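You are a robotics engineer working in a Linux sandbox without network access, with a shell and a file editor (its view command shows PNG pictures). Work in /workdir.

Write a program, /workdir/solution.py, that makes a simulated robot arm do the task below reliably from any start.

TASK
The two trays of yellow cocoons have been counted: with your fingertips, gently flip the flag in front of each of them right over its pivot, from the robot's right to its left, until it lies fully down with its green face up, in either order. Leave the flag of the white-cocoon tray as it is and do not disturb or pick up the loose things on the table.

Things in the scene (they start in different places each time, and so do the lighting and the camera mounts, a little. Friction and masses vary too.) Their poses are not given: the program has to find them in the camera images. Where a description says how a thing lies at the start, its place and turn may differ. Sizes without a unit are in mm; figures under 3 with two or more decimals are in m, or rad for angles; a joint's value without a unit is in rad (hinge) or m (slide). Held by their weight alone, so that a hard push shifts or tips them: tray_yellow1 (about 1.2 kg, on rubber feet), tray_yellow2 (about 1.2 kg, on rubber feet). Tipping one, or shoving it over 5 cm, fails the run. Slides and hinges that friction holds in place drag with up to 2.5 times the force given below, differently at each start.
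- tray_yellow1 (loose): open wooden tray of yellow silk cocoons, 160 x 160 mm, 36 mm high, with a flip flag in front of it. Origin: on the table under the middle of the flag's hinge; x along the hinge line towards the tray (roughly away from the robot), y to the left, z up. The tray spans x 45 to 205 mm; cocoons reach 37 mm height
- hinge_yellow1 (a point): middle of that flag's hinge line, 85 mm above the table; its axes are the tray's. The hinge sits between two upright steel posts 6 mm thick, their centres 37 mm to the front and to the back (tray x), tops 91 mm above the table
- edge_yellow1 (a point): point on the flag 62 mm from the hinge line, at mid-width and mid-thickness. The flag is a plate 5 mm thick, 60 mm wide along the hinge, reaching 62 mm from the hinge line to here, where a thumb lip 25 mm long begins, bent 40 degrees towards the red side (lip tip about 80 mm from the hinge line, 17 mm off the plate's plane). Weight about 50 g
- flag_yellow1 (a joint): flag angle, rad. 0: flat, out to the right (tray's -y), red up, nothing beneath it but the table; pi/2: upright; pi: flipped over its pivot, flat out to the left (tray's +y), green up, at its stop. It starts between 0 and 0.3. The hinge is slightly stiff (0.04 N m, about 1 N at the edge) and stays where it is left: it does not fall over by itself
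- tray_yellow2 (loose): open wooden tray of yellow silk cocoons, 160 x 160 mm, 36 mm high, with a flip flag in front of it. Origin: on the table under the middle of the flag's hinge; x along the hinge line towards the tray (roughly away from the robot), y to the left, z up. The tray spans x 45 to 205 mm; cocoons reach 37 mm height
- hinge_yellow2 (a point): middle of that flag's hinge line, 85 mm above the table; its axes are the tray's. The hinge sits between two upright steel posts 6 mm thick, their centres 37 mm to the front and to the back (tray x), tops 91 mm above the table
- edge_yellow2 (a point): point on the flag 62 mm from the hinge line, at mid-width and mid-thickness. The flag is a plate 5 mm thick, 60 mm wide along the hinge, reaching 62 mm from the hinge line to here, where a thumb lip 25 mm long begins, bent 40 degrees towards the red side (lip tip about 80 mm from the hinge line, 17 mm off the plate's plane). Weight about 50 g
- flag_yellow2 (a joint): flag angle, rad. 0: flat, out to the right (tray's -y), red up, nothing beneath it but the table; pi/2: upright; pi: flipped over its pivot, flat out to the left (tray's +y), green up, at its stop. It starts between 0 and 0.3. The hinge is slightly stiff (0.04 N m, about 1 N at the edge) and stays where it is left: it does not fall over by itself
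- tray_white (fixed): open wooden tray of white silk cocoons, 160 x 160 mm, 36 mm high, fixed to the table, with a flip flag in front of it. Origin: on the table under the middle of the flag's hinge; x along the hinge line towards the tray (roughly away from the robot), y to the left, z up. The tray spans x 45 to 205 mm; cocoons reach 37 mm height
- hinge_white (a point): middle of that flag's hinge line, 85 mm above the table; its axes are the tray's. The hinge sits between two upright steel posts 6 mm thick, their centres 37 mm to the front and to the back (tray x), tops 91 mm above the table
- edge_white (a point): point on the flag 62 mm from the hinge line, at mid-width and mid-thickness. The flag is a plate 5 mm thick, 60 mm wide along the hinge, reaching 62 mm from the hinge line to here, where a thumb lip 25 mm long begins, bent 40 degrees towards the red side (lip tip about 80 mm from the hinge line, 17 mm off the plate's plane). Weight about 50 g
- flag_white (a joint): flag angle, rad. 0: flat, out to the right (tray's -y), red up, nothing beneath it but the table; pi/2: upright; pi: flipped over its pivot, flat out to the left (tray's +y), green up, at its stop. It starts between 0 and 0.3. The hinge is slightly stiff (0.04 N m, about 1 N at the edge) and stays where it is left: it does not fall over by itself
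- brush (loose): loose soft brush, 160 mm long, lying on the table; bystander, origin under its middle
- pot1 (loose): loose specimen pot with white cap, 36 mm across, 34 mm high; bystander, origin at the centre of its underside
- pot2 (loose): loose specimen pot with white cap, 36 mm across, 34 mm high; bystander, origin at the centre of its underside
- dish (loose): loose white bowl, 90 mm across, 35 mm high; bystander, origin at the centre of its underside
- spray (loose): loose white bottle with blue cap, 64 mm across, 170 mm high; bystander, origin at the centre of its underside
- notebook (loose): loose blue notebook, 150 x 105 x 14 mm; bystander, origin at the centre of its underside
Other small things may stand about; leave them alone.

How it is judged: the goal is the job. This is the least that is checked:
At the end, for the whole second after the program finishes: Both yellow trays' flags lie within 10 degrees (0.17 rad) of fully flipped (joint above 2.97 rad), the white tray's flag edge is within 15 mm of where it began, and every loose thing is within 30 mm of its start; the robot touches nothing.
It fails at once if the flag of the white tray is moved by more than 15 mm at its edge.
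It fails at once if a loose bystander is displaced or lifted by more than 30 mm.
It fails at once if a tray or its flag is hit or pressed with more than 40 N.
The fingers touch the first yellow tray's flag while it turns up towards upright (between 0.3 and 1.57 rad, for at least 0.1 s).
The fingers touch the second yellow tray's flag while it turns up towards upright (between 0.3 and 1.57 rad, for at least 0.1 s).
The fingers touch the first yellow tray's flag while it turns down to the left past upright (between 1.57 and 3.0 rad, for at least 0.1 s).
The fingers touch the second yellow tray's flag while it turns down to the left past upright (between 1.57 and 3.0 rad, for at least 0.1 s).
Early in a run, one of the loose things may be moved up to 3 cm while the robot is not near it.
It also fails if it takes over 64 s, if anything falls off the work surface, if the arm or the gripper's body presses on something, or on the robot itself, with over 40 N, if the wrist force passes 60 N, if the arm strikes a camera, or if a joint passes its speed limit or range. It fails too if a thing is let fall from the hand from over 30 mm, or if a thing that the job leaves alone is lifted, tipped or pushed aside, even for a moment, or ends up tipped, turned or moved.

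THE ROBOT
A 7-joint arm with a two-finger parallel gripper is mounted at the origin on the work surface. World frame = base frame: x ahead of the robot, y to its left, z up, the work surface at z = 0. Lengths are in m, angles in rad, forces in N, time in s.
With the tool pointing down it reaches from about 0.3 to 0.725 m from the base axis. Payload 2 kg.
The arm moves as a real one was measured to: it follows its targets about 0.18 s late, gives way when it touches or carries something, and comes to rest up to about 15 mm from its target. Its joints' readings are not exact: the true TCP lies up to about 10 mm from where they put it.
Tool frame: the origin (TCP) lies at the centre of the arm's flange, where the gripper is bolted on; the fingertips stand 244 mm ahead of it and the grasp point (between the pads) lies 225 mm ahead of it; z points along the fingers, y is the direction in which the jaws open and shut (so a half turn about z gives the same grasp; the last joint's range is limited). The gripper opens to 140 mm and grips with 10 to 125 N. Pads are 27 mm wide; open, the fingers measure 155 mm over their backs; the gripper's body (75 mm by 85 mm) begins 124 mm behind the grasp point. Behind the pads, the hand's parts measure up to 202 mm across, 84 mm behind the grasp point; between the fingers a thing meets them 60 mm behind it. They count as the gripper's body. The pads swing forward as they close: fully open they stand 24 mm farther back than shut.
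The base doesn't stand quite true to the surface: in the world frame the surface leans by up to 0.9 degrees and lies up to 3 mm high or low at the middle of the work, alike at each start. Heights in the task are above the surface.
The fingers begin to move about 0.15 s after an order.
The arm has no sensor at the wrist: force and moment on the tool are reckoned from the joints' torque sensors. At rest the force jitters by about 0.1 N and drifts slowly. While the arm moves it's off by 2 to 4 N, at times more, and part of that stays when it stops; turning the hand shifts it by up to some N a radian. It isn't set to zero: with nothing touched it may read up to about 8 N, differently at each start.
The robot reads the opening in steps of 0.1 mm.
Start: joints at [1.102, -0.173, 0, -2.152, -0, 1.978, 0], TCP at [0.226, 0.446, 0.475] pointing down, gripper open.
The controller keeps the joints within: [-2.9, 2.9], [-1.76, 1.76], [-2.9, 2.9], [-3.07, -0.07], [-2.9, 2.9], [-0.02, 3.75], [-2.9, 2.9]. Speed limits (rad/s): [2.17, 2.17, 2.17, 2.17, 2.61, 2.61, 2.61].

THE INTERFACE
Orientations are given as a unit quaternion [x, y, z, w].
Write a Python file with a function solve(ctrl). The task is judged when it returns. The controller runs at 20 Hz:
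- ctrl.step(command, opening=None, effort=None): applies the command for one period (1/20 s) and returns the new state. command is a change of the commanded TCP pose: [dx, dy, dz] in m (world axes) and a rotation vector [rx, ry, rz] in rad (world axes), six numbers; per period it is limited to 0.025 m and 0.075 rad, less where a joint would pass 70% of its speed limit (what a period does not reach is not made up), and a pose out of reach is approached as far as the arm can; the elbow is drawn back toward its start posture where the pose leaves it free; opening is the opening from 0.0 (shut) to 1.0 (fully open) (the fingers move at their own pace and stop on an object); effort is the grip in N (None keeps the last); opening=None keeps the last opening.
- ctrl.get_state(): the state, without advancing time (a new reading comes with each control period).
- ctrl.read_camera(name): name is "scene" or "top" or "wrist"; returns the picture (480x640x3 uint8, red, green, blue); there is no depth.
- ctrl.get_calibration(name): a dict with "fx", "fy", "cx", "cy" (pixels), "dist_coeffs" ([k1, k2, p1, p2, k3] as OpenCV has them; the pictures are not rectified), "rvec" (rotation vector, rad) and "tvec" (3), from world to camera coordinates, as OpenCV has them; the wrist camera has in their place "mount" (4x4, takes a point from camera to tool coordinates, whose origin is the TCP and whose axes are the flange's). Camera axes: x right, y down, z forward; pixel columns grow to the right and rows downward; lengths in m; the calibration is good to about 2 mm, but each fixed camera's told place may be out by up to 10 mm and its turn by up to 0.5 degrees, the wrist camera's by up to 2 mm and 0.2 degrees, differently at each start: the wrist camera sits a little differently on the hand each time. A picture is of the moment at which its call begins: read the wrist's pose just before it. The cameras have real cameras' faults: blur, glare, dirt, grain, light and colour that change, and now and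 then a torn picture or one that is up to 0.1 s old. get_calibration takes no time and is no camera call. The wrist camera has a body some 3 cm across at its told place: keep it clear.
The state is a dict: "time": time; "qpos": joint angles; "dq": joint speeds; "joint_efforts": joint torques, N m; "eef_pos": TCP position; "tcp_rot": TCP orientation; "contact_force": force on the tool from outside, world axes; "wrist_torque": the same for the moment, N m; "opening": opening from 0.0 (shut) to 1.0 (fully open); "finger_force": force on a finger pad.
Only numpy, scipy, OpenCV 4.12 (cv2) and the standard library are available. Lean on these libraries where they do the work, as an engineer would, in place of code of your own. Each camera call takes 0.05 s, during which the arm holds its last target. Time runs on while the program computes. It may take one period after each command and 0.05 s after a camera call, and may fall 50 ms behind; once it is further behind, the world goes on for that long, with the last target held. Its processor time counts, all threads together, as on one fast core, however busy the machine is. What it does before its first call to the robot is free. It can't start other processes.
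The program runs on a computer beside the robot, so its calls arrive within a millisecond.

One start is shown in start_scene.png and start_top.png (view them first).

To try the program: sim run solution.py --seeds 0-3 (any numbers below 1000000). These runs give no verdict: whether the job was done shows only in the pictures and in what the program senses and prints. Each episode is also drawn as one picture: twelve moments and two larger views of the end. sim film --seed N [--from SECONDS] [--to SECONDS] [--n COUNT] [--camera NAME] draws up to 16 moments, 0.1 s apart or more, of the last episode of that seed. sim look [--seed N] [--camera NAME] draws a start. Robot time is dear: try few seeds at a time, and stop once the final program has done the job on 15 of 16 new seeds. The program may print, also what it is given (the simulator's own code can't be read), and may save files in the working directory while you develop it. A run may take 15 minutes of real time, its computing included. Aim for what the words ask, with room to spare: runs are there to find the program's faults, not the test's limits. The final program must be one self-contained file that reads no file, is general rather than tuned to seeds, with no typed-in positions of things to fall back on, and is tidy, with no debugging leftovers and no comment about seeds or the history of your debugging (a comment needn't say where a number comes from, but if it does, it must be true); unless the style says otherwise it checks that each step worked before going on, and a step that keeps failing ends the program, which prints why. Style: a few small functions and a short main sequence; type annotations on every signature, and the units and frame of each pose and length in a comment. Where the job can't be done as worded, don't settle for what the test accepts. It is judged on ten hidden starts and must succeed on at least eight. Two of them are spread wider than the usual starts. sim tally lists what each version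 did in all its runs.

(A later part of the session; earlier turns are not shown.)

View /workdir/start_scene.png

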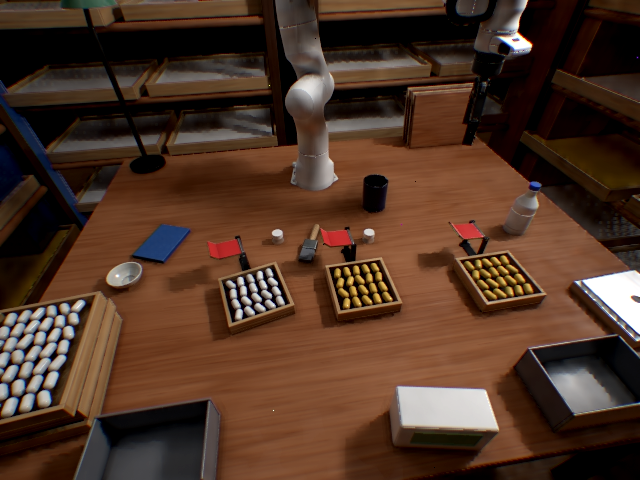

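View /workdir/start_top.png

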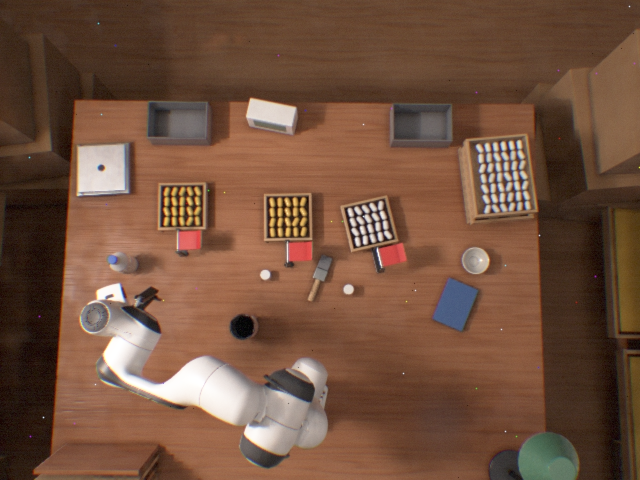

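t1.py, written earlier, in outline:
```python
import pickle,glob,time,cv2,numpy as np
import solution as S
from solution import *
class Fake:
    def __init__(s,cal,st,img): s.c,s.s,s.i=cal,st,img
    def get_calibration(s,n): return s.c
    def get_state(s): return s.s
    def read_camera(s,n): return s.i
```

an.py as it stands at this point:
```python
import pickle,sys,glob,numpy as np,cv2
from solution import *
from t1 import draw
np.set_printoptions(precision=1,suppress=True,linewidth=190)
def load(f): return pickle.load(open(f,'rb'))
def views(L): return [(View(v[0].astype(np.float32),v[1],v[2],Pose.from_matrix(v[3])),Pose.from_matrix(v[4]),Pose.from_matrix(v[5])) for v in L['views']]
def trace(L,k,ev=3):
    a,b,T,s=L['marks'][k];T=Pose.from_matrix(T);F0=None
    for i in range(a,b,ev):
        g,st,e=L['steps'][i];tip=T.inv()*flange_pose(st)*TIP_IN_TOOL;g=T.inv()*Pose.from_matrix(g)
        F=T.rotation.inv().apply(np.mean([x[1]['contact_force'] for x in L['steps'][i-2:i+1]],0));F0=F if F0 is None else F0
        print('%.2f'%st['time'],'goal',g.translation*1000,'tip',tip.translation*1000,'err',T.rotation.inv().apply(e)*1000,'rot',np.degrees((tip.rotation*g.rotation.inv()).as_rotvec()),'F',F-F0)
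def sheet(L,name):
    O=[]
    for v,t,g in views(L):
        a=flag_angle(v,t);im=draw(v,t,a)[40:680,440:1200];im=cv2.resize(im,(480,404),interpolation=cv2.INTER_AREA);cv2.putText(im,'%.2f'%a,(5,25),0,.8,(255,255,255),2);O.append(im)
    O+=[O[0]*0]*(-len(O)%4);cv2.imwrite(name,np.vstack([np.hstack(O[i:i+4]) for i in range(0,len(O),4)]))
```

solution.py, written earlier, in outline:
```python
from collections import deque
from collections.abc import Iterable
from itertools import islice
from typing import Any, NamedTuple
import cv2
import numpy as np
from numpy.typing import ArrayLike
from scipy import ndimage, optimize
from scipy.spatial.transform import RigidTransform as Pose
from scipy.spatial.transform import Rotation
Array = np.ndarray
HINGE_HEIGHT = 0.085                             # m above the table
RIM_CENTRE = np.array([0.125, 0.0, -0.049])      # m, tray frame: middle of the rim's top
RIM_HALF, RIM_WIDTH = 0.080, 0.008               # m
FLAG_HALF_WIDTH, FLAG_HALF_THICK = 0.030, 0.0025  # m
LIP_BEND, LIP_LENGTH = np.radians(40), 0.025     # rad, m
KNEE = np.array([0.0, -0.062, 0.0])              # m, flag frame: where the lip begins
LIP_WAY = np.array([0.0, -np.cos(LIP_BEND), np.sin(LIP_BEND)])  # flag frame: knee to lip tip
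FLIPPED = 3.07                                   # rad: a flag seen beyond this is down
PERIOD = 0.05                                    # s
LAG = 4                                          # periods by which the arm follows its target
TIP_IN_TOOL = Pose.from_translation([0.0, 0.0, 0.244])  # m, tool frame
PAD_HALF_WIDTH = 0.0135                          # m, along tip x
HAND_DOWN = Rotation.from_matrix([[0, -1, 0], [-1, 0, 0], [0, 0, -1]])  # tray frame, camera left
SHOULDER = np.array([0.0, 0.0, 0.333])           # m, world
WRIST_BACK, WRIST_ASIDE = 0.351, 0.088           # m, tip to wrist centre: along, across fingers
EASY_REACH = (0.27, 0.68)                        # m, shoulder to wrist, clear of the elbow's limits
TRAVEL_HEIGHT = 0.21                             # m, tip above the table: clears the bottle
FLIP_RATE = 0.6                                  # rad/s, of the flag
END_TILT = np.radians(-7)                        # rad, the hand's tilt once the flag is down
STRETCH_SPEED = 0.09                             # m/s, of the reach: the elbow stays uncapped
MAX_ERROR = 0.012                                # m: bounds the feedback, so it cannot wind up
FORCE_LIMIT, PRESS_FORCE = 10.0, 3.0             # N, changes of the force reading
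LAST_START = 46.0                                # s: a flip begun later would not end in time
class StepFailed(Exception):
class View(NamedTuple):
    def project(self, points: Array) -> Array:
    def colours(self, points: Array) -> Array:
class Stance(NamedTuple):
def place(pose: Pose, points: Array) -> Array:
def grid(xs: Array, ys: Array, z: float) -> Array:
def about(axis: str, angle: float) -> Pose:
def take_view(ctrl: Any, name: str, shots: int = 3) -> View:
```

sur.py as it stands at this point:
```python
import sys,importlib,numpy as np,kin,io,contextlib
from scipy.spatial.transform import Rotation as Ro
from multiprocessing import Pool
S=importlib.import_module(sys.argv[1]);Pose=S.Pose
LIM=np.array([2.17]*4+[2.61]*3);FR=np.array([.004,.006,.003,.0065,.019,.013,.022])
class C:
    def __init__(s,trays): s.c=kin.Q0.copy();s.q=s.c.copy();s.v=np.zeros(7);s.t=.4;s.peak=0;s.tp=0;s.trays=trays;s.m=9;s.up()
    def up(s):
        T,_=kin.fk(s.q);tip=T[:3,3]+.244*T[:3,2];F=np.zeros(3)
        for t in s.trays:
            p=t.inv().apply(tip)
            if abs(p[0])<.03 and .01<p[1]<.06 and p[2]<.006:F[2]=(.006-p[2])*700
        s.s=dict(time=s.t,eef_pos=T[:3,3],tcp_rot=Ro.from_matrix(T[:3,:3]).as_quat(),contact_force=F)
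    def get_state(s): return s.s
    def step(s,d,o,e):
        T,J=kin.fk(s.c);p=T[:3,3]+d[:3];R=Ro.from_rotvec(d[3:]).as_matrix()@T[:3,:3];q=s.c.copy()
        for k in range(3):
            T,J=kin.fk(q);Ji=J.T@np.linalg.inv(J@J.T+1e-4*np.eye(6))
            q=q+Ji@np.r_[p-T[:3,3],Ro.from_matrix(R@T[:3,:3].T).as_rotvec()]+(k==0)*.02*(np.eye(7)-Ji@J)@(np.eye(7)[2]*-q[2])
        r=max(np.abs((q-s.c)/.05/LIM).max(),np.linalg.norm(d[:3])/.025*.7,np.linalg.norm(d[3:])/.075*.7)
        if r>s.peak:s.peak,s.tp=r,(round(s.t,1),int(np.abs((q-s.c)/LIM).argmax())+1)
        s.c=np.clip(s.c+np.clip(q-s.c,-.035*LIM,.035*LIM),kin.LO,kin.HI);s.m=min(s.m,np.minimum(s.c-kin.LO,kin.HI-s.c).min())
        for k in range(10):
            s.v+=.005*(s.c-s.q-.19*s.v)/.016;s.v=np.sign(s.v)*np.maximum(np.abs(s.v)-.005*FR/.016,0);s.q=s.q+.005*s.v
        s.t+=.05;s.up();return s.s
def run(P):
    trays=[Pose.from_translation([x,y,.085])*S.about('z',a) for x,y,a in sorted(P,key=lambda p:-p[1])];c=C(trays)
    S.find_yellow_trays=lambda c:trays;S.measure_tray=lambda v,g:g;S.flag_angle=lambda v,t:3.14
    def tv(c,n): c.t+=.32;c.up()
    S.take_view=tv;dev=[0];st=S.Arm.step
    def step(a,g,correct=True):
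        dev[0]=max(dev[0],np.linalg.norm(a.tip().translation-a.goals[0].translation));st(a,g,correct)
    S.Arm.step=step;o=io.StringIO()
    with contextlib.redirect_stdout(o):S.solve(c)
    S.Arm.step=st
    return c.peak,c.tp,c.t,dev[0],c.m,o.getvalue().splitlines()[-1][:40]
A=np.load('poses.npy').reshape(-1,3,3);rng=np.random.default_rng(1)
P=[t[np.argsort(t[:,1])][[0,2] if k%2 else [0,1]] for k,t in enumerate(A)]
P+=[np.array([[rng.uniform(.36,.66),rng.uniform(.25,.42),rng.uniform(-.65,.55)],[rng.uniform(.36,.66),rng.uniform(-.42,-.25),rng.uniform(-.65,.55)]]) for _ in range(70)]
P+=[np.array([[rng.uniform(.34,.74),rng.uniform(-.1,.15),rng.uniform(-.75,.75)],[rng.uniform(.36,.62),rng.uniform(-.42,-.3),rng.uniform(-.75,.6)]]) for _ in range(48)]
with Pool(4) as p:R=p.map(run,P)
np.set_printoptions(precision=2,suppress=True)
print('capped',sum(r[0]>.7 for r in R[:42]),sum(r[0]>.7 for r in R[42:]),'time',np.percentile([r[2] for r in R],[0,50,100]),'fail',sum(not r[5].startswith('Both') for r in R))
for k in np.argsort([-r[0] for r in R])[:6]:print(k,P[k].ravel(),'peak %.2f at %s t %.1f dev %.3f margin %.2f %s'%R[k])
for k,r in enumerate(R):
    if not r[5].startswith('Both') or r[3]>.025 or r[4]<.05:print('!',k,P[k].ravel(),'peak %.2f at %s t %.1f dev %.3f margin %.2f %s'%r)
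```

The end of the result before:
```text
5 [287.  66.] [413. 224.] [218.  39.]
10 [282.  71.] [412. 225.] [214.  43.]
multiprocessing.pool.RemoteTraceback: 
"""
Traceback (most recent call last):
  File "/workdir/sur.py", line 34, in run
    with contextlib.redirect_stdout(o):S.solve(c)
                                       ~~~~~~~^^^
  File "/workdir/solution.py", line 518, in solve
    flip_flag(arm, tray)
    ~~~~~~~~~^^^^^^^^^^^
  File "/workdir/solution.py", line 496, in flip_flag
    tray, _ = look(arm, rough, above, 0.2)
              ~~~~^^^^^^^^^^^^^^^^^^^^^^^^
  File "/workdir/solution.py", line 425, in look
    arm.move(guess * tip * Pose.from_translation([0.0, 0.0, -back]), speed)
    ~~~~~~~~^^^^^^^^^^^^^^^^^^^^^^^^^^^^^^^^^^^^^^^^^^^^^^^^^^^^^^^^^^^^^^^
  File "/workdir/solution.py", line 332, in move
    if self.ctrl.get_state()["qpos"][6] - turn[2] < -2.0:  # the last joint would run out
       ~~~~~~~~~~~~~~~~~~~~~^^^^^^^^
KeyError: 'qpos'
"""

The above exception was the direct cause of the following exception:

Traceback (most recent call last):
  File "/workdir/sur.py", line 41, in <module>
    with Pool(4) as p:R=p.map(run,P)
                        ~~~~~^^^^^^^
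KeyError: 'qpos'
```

```bash
cd /workdir; sed -i 's/dict(time=s.t,/dict(time=s.t,qpos=s.q,/' sur.py; export OMP_NUM_THREADS=1; python3 sur.py solution
```

```text
capped 0 3 time [40.02 42.97 46.62] fail 0
88 [ 0.64  0.36 -0.51  0.39 -0.34 -0.54] peak 1.01 at (6.6, 5) t 44.4 dev 0.011 margin 0.35 Both yellow trays' flags are flipped.
131 [ 0.47  0.14  0.7   0.62 -0.41  0.37] peak 0.96 at (27.5, 4) t 42.8 dev 0.016 margin 0.38 Both yellow trays' flags are flipped.
63 [ 0.39  0.28 -0.31  0.45 -0.37  0.04] peak 0.70 at (24.8, 2) t 44.6 dev 0.013 margin 0.21 Both yellow trays' flags are flipped.
68 [ 0.42  0.32 -0.37  0.61 -0.35  0.52] peak 0.70 at (27.5, 4) t 45.3 dev 0.013 margin 0.21 Both yellow trays' flags are flipped.
28 [ 0.6  -0.22  0.3   0.42  0.08  0.3 ] peak 0.59 at (19.1, 7) t 41.0 dev 0.007 margin 0.47 Both yellow trays' flags are flipped.
157 [ 0.43  0.09  0.31  0.58 -0.4   0.41] peak 0.59 at (19.1, 7) t 42.1 dev 0.011 margin 0.51 Both yellow trays' flags are flipped.
```

```bash
cd /workdir; for s in $(seq 200 279); do f=$(sim look --seed $s --camera top | awk '{print $2}'); mv $f looks/top_$s.png; done
cat > t5.py <<'E'
import pickle,glob,numpy as np,cv2
from solution import *
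from t1 import Fake
d=pickle.load(open(sorted(glob.glob('data/start*'))[1],'rb'));n=0
for i in range(200,280):
    f=sorted(trays_in(take_view(Fake(d['top_cal'],None,cv2.imread(f'looks/top_{i}.png')[...,::-1].copy()),'top')),key=lambda t:t[0])
    if len(f)<3 or f[1][0]-f[0][0]<.12: print(i,'WEAK',[round(x[0],2) for x in f]);continue
    Y=sorted((t for _,t in f[1:]),key=lambda t:-t.translation[1]);yaw=[np.degrees(t.rotation.as_rotvec()[2]) for t in Y];st=[np.degrees(choose_stance(t)).round() for t in Y]
    gap=min(np.linalg.norm(t.translation-f[0][1].translation) for t in Y)
    if yaw[0]<-26 or min(s[0] for s in st)<15 or gap<.18 or max(map(abs,yaw))>38: print(i,[t.translation[:2].round(2) for t in Y],np.round(yaw),st,'gap %.3f'%gap)
E
OMP_NUM_THREADS=1 python3 t5.py
```

```bash
cd /workdir; sim run solution.py --seeds 101,103
```

```text
230 [array([0.6, 0. ]), array([ 0.6, -0.4])] [ 3. 18.] [array([30.,  0.,  0.]), array([ 5., 15.,  0.])] gap 0.266
238 [array([0.6, 0.1]), array([ 0.6, -0.2])] [21. 30.] [array([30.,  0.,  0.]), array([5., 0., 0.])] gap 0.290
240 [array([0.4, 0.2]), array([ 0.5, -0.3])] [18. 15.] [array([30.,  0.,  0.]), array([30., 25.,  0.])] gap 0.173
245 [array([0.6, 0.2]), array([ 0.6, -0.3])] [-27. -18.] [array([30.,  0.,  2.]), array([30.,  0.,  0.])] gap 0.227
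251 [array([0.5, 0.3]), array([0.7, 0.1])] [-30. -21.] [array([30.,  0., 13.]), array([30.,  0.,  0.])] gap 0.402
255 [array([0.7, 0.1]), array([ 0.5, -0.4])] [-9. 18.] [array([30.,  0.,  0.]), array([ 5., 10.,  0.])] gap 0.248
257 [array([0.5, 0.3]), array([ 0.5, -0.3])] [-18.  18.] [array([30.,  0.,  0.]), array([10.,  0.,  0.])] gap 0.302
```

```text
seed 101: ran (43.65 s, 0.9 s of it while the program computed)
  peaks (forces smoothed over 0.04 s; joint_speed as a share of its limit): {'wrist_N': 6.55, 'joint_speed': 0.39}
  printed:
    Flag at [0.45 0.01] m seen at 3.15 rad.
    Flag at [ 0.49 -0.39] m seen at 3.15 rad.
    Both yellow trays' flags are flipped.
seed 103: ran (45.49 s, 0.99 s of it while the program computed)
  peaks (forces smoothed over 0.04 s; joint_speed as a share of its limit): {'wrist_N': 7.01, 'joint_speed': 0.49}
  printed:
    Flag at [0.57 0.37] m seen at 3.15 rad.
    Flag at [ 0.61 -0.26] m seen at 3.14 rad.
    Both yellow trays' flags are flipped.
seed 101 drawn, picture: /workdir/pics/film_23_101.png
seed 103 drawn, picture: /workdir/pics/film_23_103.png
2 run
```

```bash
cd /workdir; sim run solution.py --seeds 251,238,230,240; python3 -c "
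import cv2,numpy as np,glob,os
I=[cv2.imread(max(glob.glob(f'pics/film_*_{s}.png'),key=os.path.getmtime))[675:] for s in (251,238,230,240)]
I=[cv2.resize(i,None,fx=.8,fy=.8,interpolation=cv2.INTER_AREA) for i in I]
cv2.imwrite('m.png',np.vstack([np.hstack(I[:2]),np.hstack(I[2:])]))"
```

View /workdir/m.png

```text
seed 251: ran (41.83 s, 1.03 s of it while the program computed)
  peaks (forces smoothed over 0.04 s; joint_speed as a share of its limit): {'wrist_N': 5.81, 'joint_speed': 0.45}
  printed:
    Flag at [0.53 0.31] m seen at 3.17 rad.
    Flag at [0.65 0.07] m seen at 3.15 rad.
    Both yellow trays' flags are flipped.
seed 238: ran (41.09 s, 1.04 s of it while the program computed)
  peaks (forces smoothed over 0.04 s; joint_speed as a share of its limit): {'wrist_N': 6.76, 'joint_speed': 0.42}
  printed:
    Flag at [0.57 0.05] m seen at 3.15 rad.
    Flag at [ 0.57 -0.22] m seen at 3.14 rad.
    Both yellow trays' flags are flipped.
seed 230: ran (43.18 s, 0.97 s of it while the program computed)
  peaks (forces smoothed over 0.04 s; joint_speed as a share of its limit): {'wrist_N': 7.47, 'joint_speed': 0.38}
  printed:
    Flag at [0.62 0.03] m seen at 3.15 rad.
    Flag at [ 0.54 -0.38] m seen at 3.17 rad.
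    Both yellow trays' flags are flipped.
seed 240: ran (42.34 s, 1.04 s of it while the program computed)
  peaks (forces smoothed over 0.04 s; joint_speed as a share of its limit): {'wrist_N': 8.39, 'joint_speed': 0.49}
  printed:
    Flag at [0.45 0.16] m seen at 3.17 rad.
    Flag at [ 0.54 -0.31] m seen at 3.15 rad.
    Both yellow trays' flags are flipped.
seed 230 drawn, picture: /workdir/pics/film_27_230.png
seed 238 drawn, picture: /workdir/pics/film_27_238.png
seed 240 drawn, picture: /workdir/pics/film_27_240.png
seed 251 drawn, picture: /workdir/pics/film_27_251.png
4 run
```

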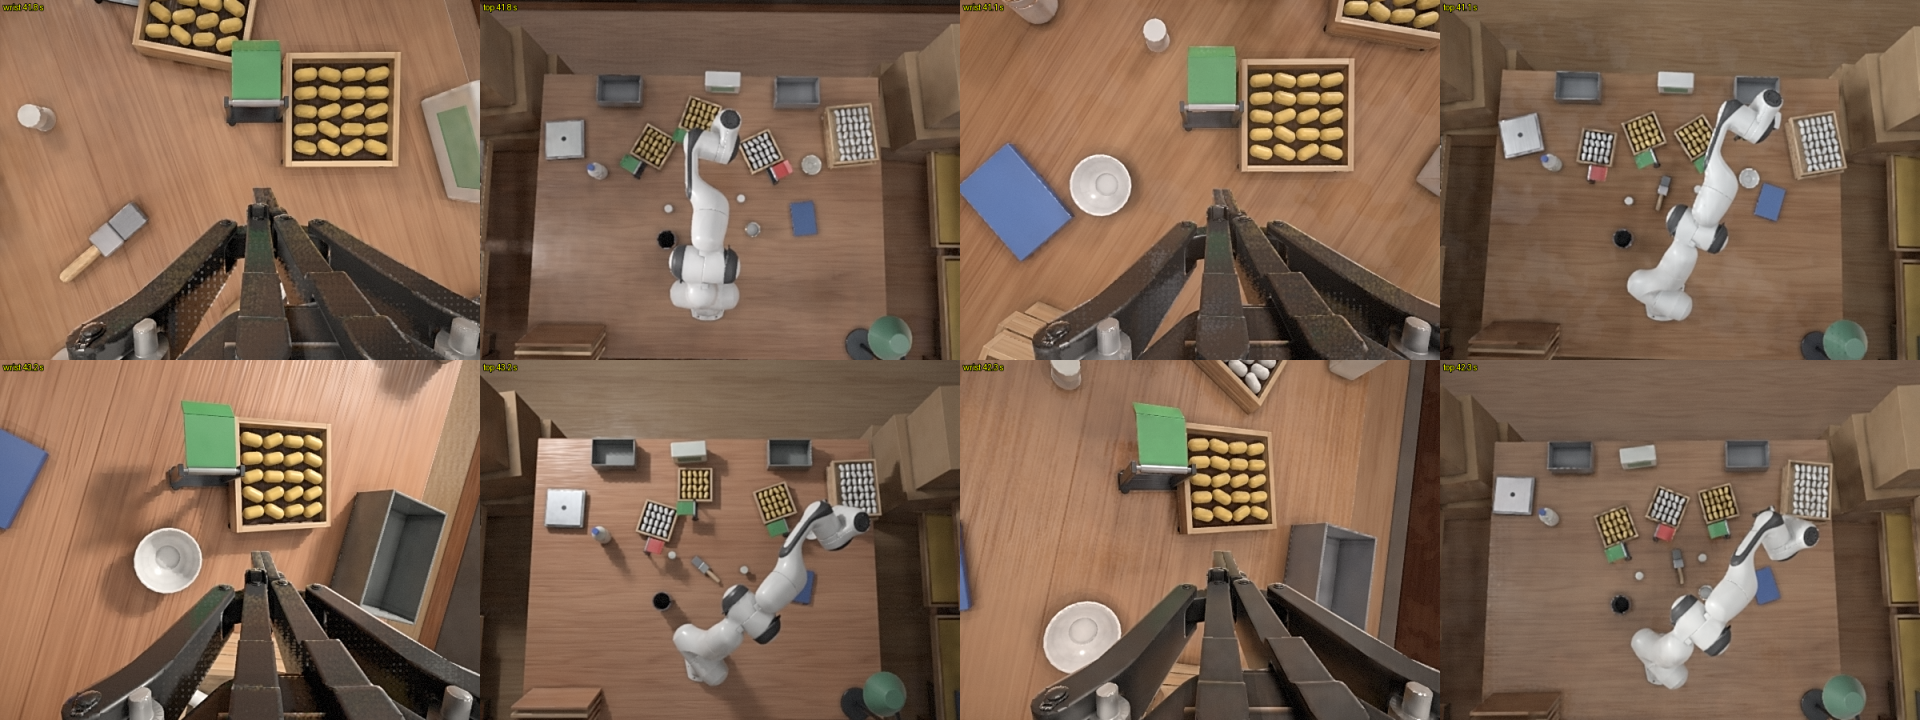

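```bash
cd /workdir; cat > ends.py <<'E'
import cv2,numpy as np,glob,os,sys
I=[cv2.imread(max(glob.glob(f'pics/film_*_{s}.png'),key=os.path.getmtime))[675:] for s in sys.argv[1:]]
I=[cv2.resize(i,None,fx=.8,fy=.8,interpolation=cv2.INTER_AREA) for i in I]
cv2.imwrite('m.png',np.vstack([np.hstack(I[k:k+2]) for k in range(0,len(I),2)]))
E
sim run solution.py --seeds 5000-5005 | grep -v drawn; python3 ends.py $(seq 5000 5005)
```

View /workdir/m.png

```text
seed 5000: ran (44.12 s, 1.17 s of it while the program computed)
  peaks (forces smoothed over 0.04 s; joint_speed as a share of its limit): {'wrist_N': 6.17, 'joint_speed': 0.42}
  printed:
    Flag at [0.52 0.39] m seen at 3.15 rad.
    Flag at [ 0.5  -0.25] m seen at 3.14 rad.
    Both yellow trays' flags are flipped.
seed 5001: ran (40.83 s, 0.98 s of it while the program computed)
  peaks (forces smoothed over 0.04 s; joint_speed as a share of its limit): {'wrist_N': 6.46, 'joint_speed': 0.39}
  printed:
    Flag at [0.55 0.09] m seen at 3.11 rad.
    Flag at [ 0.45 -0.23] m seen at 3.14 rad.
    Both yellow trays' flags are flipped.
seed 5002: ran (42.59 s, 0.99 s of it while the program computed)
  peaks (forces smoothed over 0.04 s; joint_speed as a share of its limit): {'wrist_N': 6.39, 'joint_speed': 0.39}
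  printed:
    Flag at [0.48 0.3 ] m seen at 3.14 rad.
    Flag at [ 0.5  -0.24] m seen at 3.17 rad.
    Both yellow trays' flags are flipped.
seed 5003: ran (43.12 s, 0.97 s of it while the program computed)
  peaks (forces smoothed over 0.04 s; joint_speed as a share of its limit): {'wrist_N': 6.67, 'joint_speed': 0.38}
  printed:
    Flag at [0.46 0.32] m seen at 3.15 rad.
    Flag at [ 0.57 -0.05] m seen at 3.15 rad.
    Both yellow trays' flags are flipped.
seed 5004: ran (41.58 s, 0.92 s of it while the program computed)
  peaks (forces smoothed over 0.04 s; joint_speed as a share of its limit): {'wrist_N': 7.07, 'joint_speed': 0.43}
  printed:
    Flag at [ 0.64 -0.05] m seen at 3.15 rad.
    Flag at [ 0.57 -0.31] m seen at 3.15 rad.
    Both yellow trays' flags are flipped.
seed 5005: ran (38.65 s, 0.9 s of it while the program computed)
  peaks (forces smoothed over 0.04 s; joint_speed as a share of its limit): {'wrist_N': 4.51, 'joint_speed': 0.41}
  printed:
    Flag at [0.48 0.21] m seen at 3.17 rad.
    Flag at [ 0.57 -0.01] m seen at 3.15 rad.
    Both yellow trays' flags are flipped.
6 run
```

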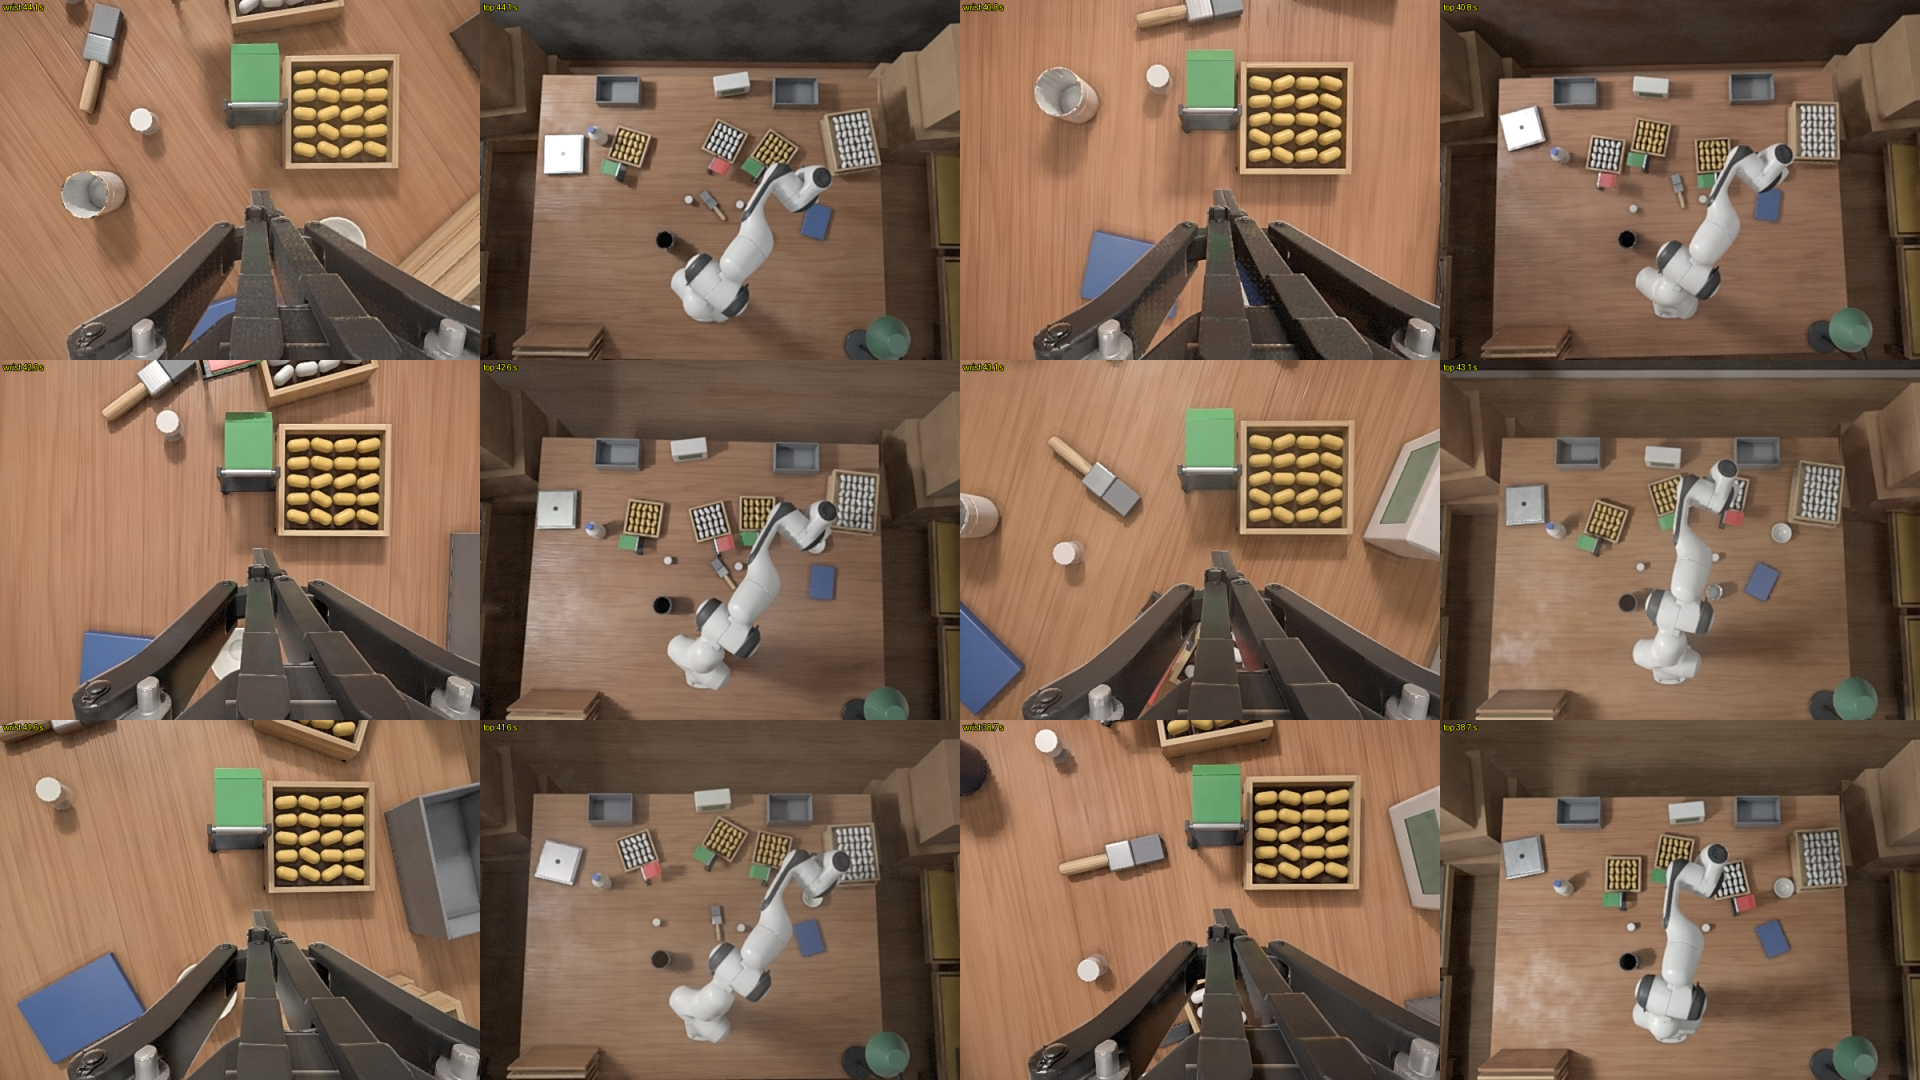

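```bash
cd /workdir; sim run solution.py --seeds 5006-5011 | grep -v drawn; python3 ends.py $(seq 5006 5011); sim tally; awk 'length>100{print FILENAME": "FNR}' solution.py; wc -l solution.py
```

View /workdir/m.png

```text
seed 5006: ran (40.16 s, 1.06 s of it while the program computed)
  peaks (forces smoothed over 0.04 s; joint_speed as a share of its limit): {'wrist_N': 5.85, 'joint_speed': 0.39}
  printed:
    Flag at [ 0.62 -0.02] m seen at 3.14 rad.
    Flag at [ 0.56 -0.23] m seen at 3.12 rad.
    Both yellow trays' flags are flipped.
seed 5007: ran (54.86 s, 1.26 s of it while the program computed)
  peaks (forces smoothed over 0.04 s; joint_speed as a share of its limit): {'wrist_N': 4.43, 'joint_speed': 0.44}
  printed:
    Flag at [0.38 0.32] m seen at 0.50 rad.
    Flag at [0.38 0.32] m seen at 0.52 rad.
    Flag at [0.38 0.32] m seen at 0.52 rad.
    Stopped: the flag is not down after three tries.
seed 5008: ran (42.55 s, 0.95 s of it while the program computed)
  peaks (forces smoothed over 0.04 s; joint_speed as a share of its limit): {'wrist_N': 6.4, 'joint_speed': 0.42}
  printed:
    Flag at [0.47 0.3 ] m seen at 3.15 rad.
    Flag at [0.71 0.05] m seen at 3.15 rad.
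    Both yellow trays' flags are flipped.
seed 5009: ran (40.8 s, 1.0 s of it while the program computed)
  peaks (forces smoothed over 0.04 s; joint_speed as a share of its limit): {'wrist_N': 6.68, 'joint_speed': 0.36}
  printed:
    Flag at [ 0.44 -0.07] m seen at 3.12 rad.
    Flag at [ 0.48 -0.36] m seen at 3.15 rad.
    Both yellow trays' flags are flipped.
seed 5010: ran (38.79 s, 0.94 s of it while the program computed)
  peaks (forces smoothed over 0.04 s; joint_speed as a share of its limit): {'wrist_N': 6.66, 'joint_speed': 0.39}
  printed:
    Flag at [0.45 0.27] m seen at 3.14 rad.
    Flag at [0.57 0.02] m seen at 3.15 rad.
    Both yellow trays' flags are flipped.
seed 5011: ran (40.0 s, 1.0 s of it while the program computed)
  peaks (forces smoothed over 0.04 s; joint_speed as a share of its limit): {'wrist_N': 6.43, 'joint_speed': 0.44}
  printed:
    Flag at [0.55 0.23] m seen at 3.17 rad.
    Flag at [ 0.7  -0.04] m seen at 3.15 rad.
    Both yellow trays' flags are flipped.
6 run
version 1, probe.py: 2 runs, on seeds 0-1; peak wrist force 0 N, highest fall 0 mm, largest shift of a thing to be left alone 0 mm
version 2, probe2.py: 3 runs, on seeds 0-2; peak wrist force 3 N, highest fall 0 mm, largest shift of a thing to be left alone 0 mm
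version 3, dbg.py: 2 runs, on seeds 0-1; peak wrist force 12 N, highest fall 0 mm, largest shift of a thing to be left alone 0 mm
version 4, dbg.py: 2 runs, on seeds 0-1; peak wrist force 11 N, highest fall 0 mm, largest shift of a thing to be left alone 0 mm
version 5, dbg.py: 3 runs, on seeds 1,3,32; peak wrist force 6 N, highest fall 0 mm, largest shift of a thing to be left alone 0 mm
version 6, dbg.py: 3 runs, on seeds 2,11,21; peak wrist force 7 N, highest fall 0 mm, largest shift of a thing to be left alone 0 mm
version 7, dbg2.py: 1 runs, on seeds 6; peak wrist force 4 N, highest fall 0 mm, largest shift of a thing to be left alone 0 mm
version 8, solution.py: 4 runs, on seeds 100-103; peak wrist force 8 N, highest fall 0 mm, largest shift of a thing to be left alone 0 mm
version 9, dbg.py: 1 runs, on seeds 103; peak wrist force 7 N, highest fall 0 mm, largest shift of a thing to be left alone 0 mm
version 10, solution.py as it stands: 18 runs, on seeds 101,103,230,238,240,251,5000-5011; peak wrist force 8 N, highest fall 0 mm, largest shift of a thing to be left alone 0 mm
521 solution.py
```

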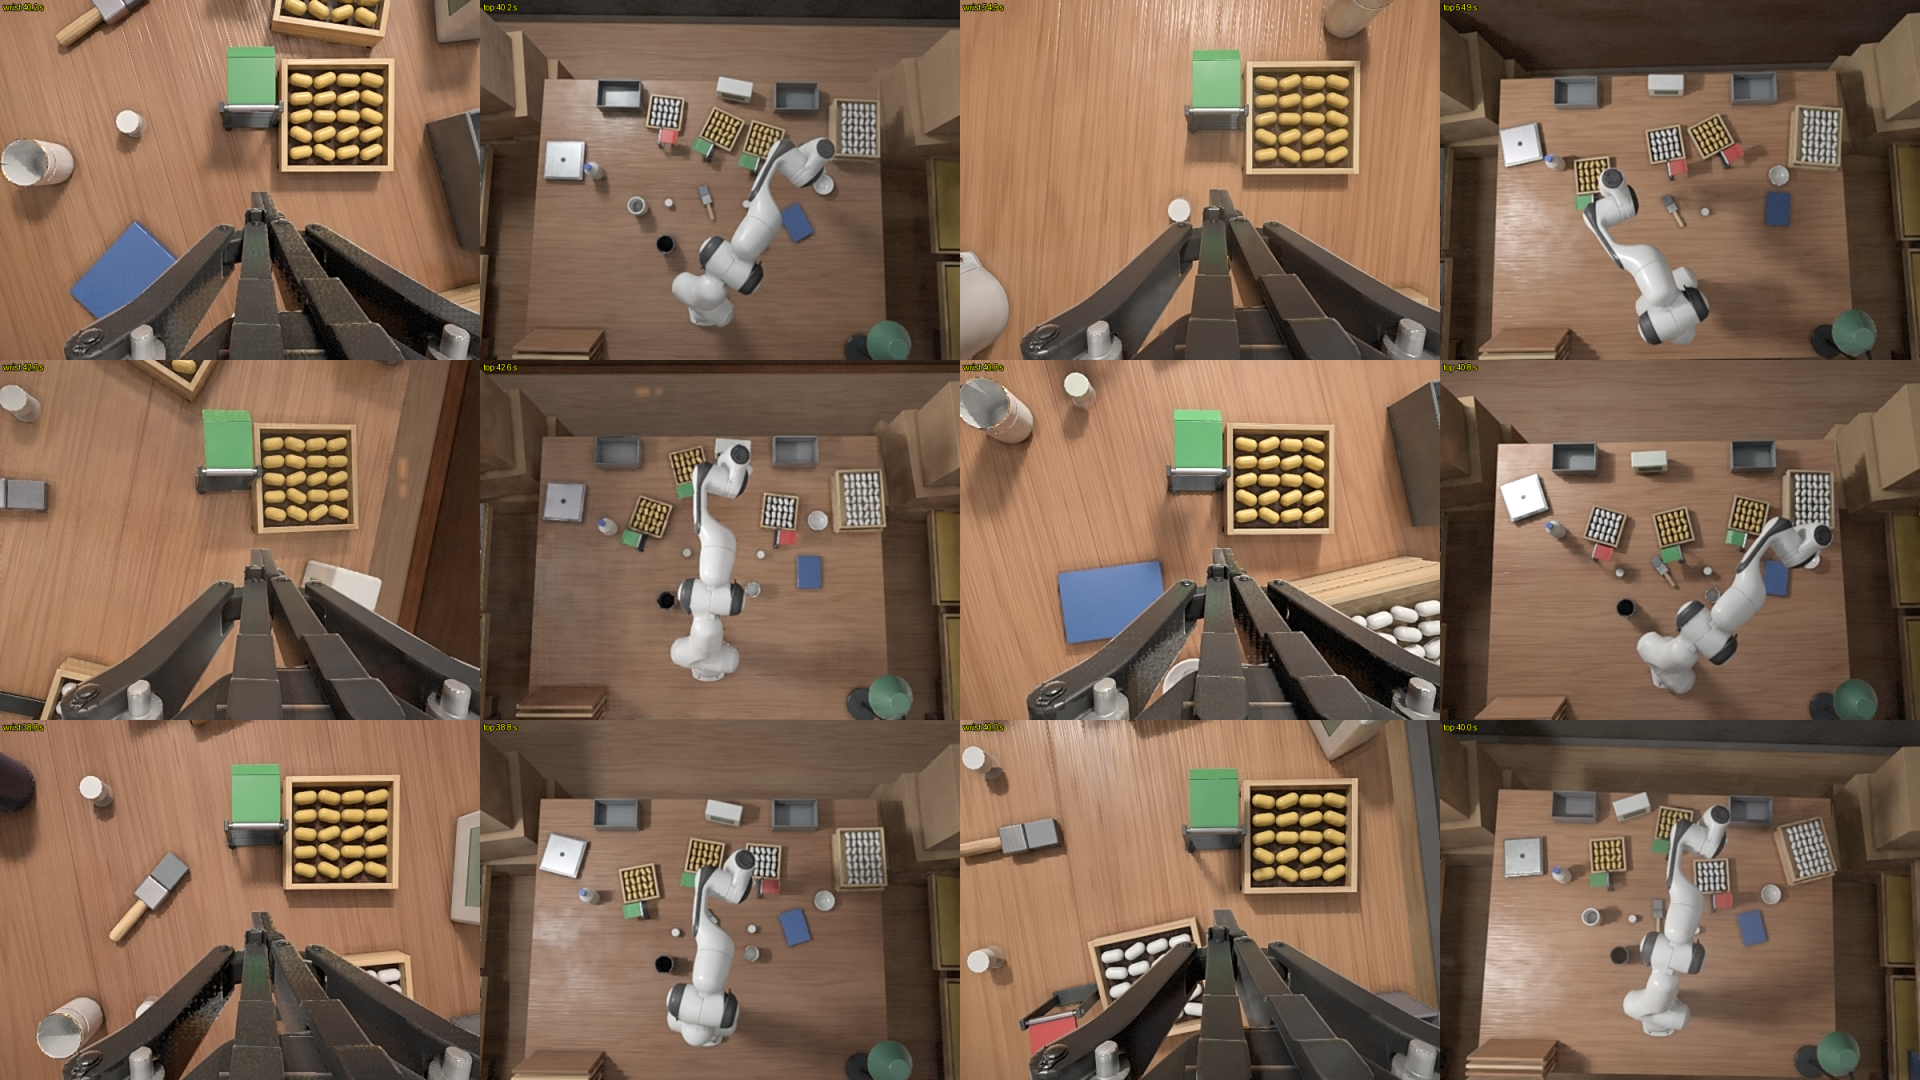

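```bash
cd /workdir; sim film --seed 5007 --from 19 --to 24 --n 6 --camera wrist; sim look --seed 5007 --camera wrist
```

```text
picture: /workdir/pics/part_3_5007.png
picture: /workdir/pics/look_149.png
```

View /workdir/pics/part_3_5007.png

View /workdir/pics/look_149.png

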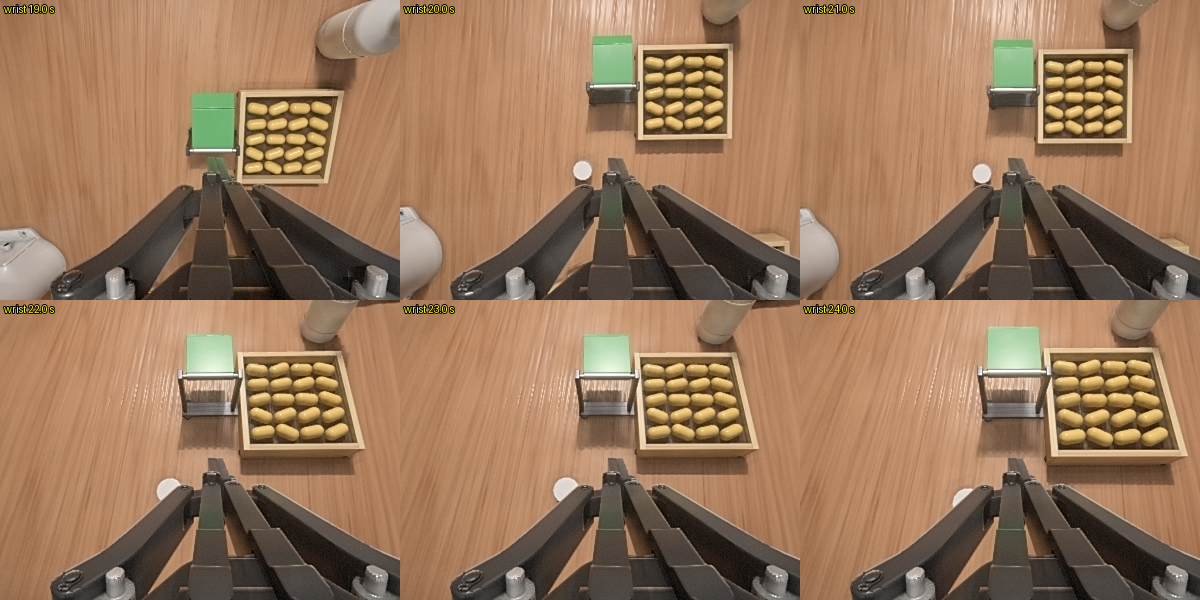

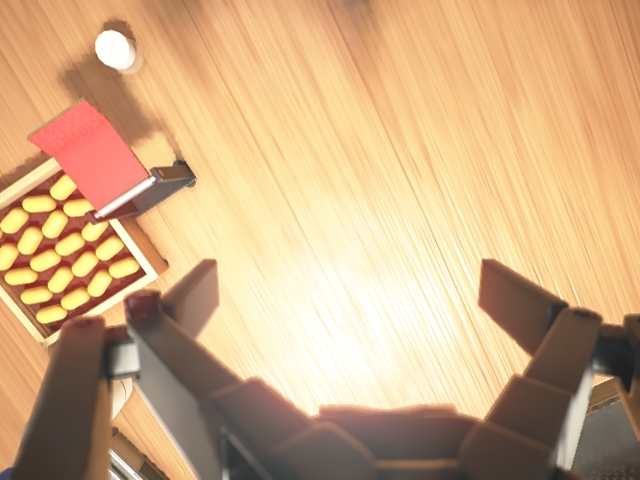

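```bash
cd /workdir; cat > t6.py <<'E'
from an import *
for f in sorted(glob.glob('data/run*'))[2:]:
    for v,t,g in views(load(f)):
        if flag_angle(v,t)<3: continue
        m=np.median(v.image[:250,:,1]);R=[]
        for level in (180,200,215,230):
            R.append(flag_angle(v._replace(image=(v.image*level/m).clip(0,255).astype(np.float32)),t))
        print('table green level %3d ->'%m,['%.2f'%r for r in R])
E
OMP_NUM_THREADS=1 python3 t6.py; python3 -c "
import cv2,numpy as np;print('5007 start level',np.median(cv2.imread('pics/look_149.png')[:250,:,1]))"; sim tally | tail -1
```

```text
table green level 101 -> ['3.15', '3.15', '3.15', '3.09']
table green level 104 -> ['3.14', '3.14', '3.12', '3.12']
table green level 193 -> ['3.14', '3.14', '3.14', '3.17']
table green level 212 -> ['3.15', '3.15', '3.15', '3.15']
table green level 106 -> ['3.14', '3.14', '3.14', '3.14']
table green level 107 -> ['3.14', '3.14', '3.14', '3.14']
table green level 115 -> ['3.15', '3.14', '3.14', '3.12']
table green level 107 -> ['3.14', '3.14', '3.14', '3.14']
table green level 101 -> ['3.15', '3.15', '3.15', '3.15']
table green level 104 -> ['3.14', '3.14', '3.11', '3.11']
table green level 101 -> ['3.17', '3.17', '3.17', '3.17']
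table green level 103 -> ['3.06', '3.06', '3.06', '3.06']
table green level 136 -> ['3.15', '3.15', '3.15', '3.15']
table green level 151 -> ['3.15', '3.15', '3.15', '3.15']
table green level 117 -> ['3.18', '3.18', '3.18', '3.17']
table green level 137 -> ['3.15', '3.15', '3.15', '3.15']
table green level 153 -> ['3.14', '3.14', '3.14', '3.14']
table green level 131 -> ['3.15', '3.14', '3.12', '3.05']
5007 start level 195.0
version 10, solution.py as it stands: 18 runs, on seeds 101,103,230,238,240,251,5000-5011; peak wrist force 8 N, highest fall 0 mm, largest shift of a thing to be left alone 0 mm
```

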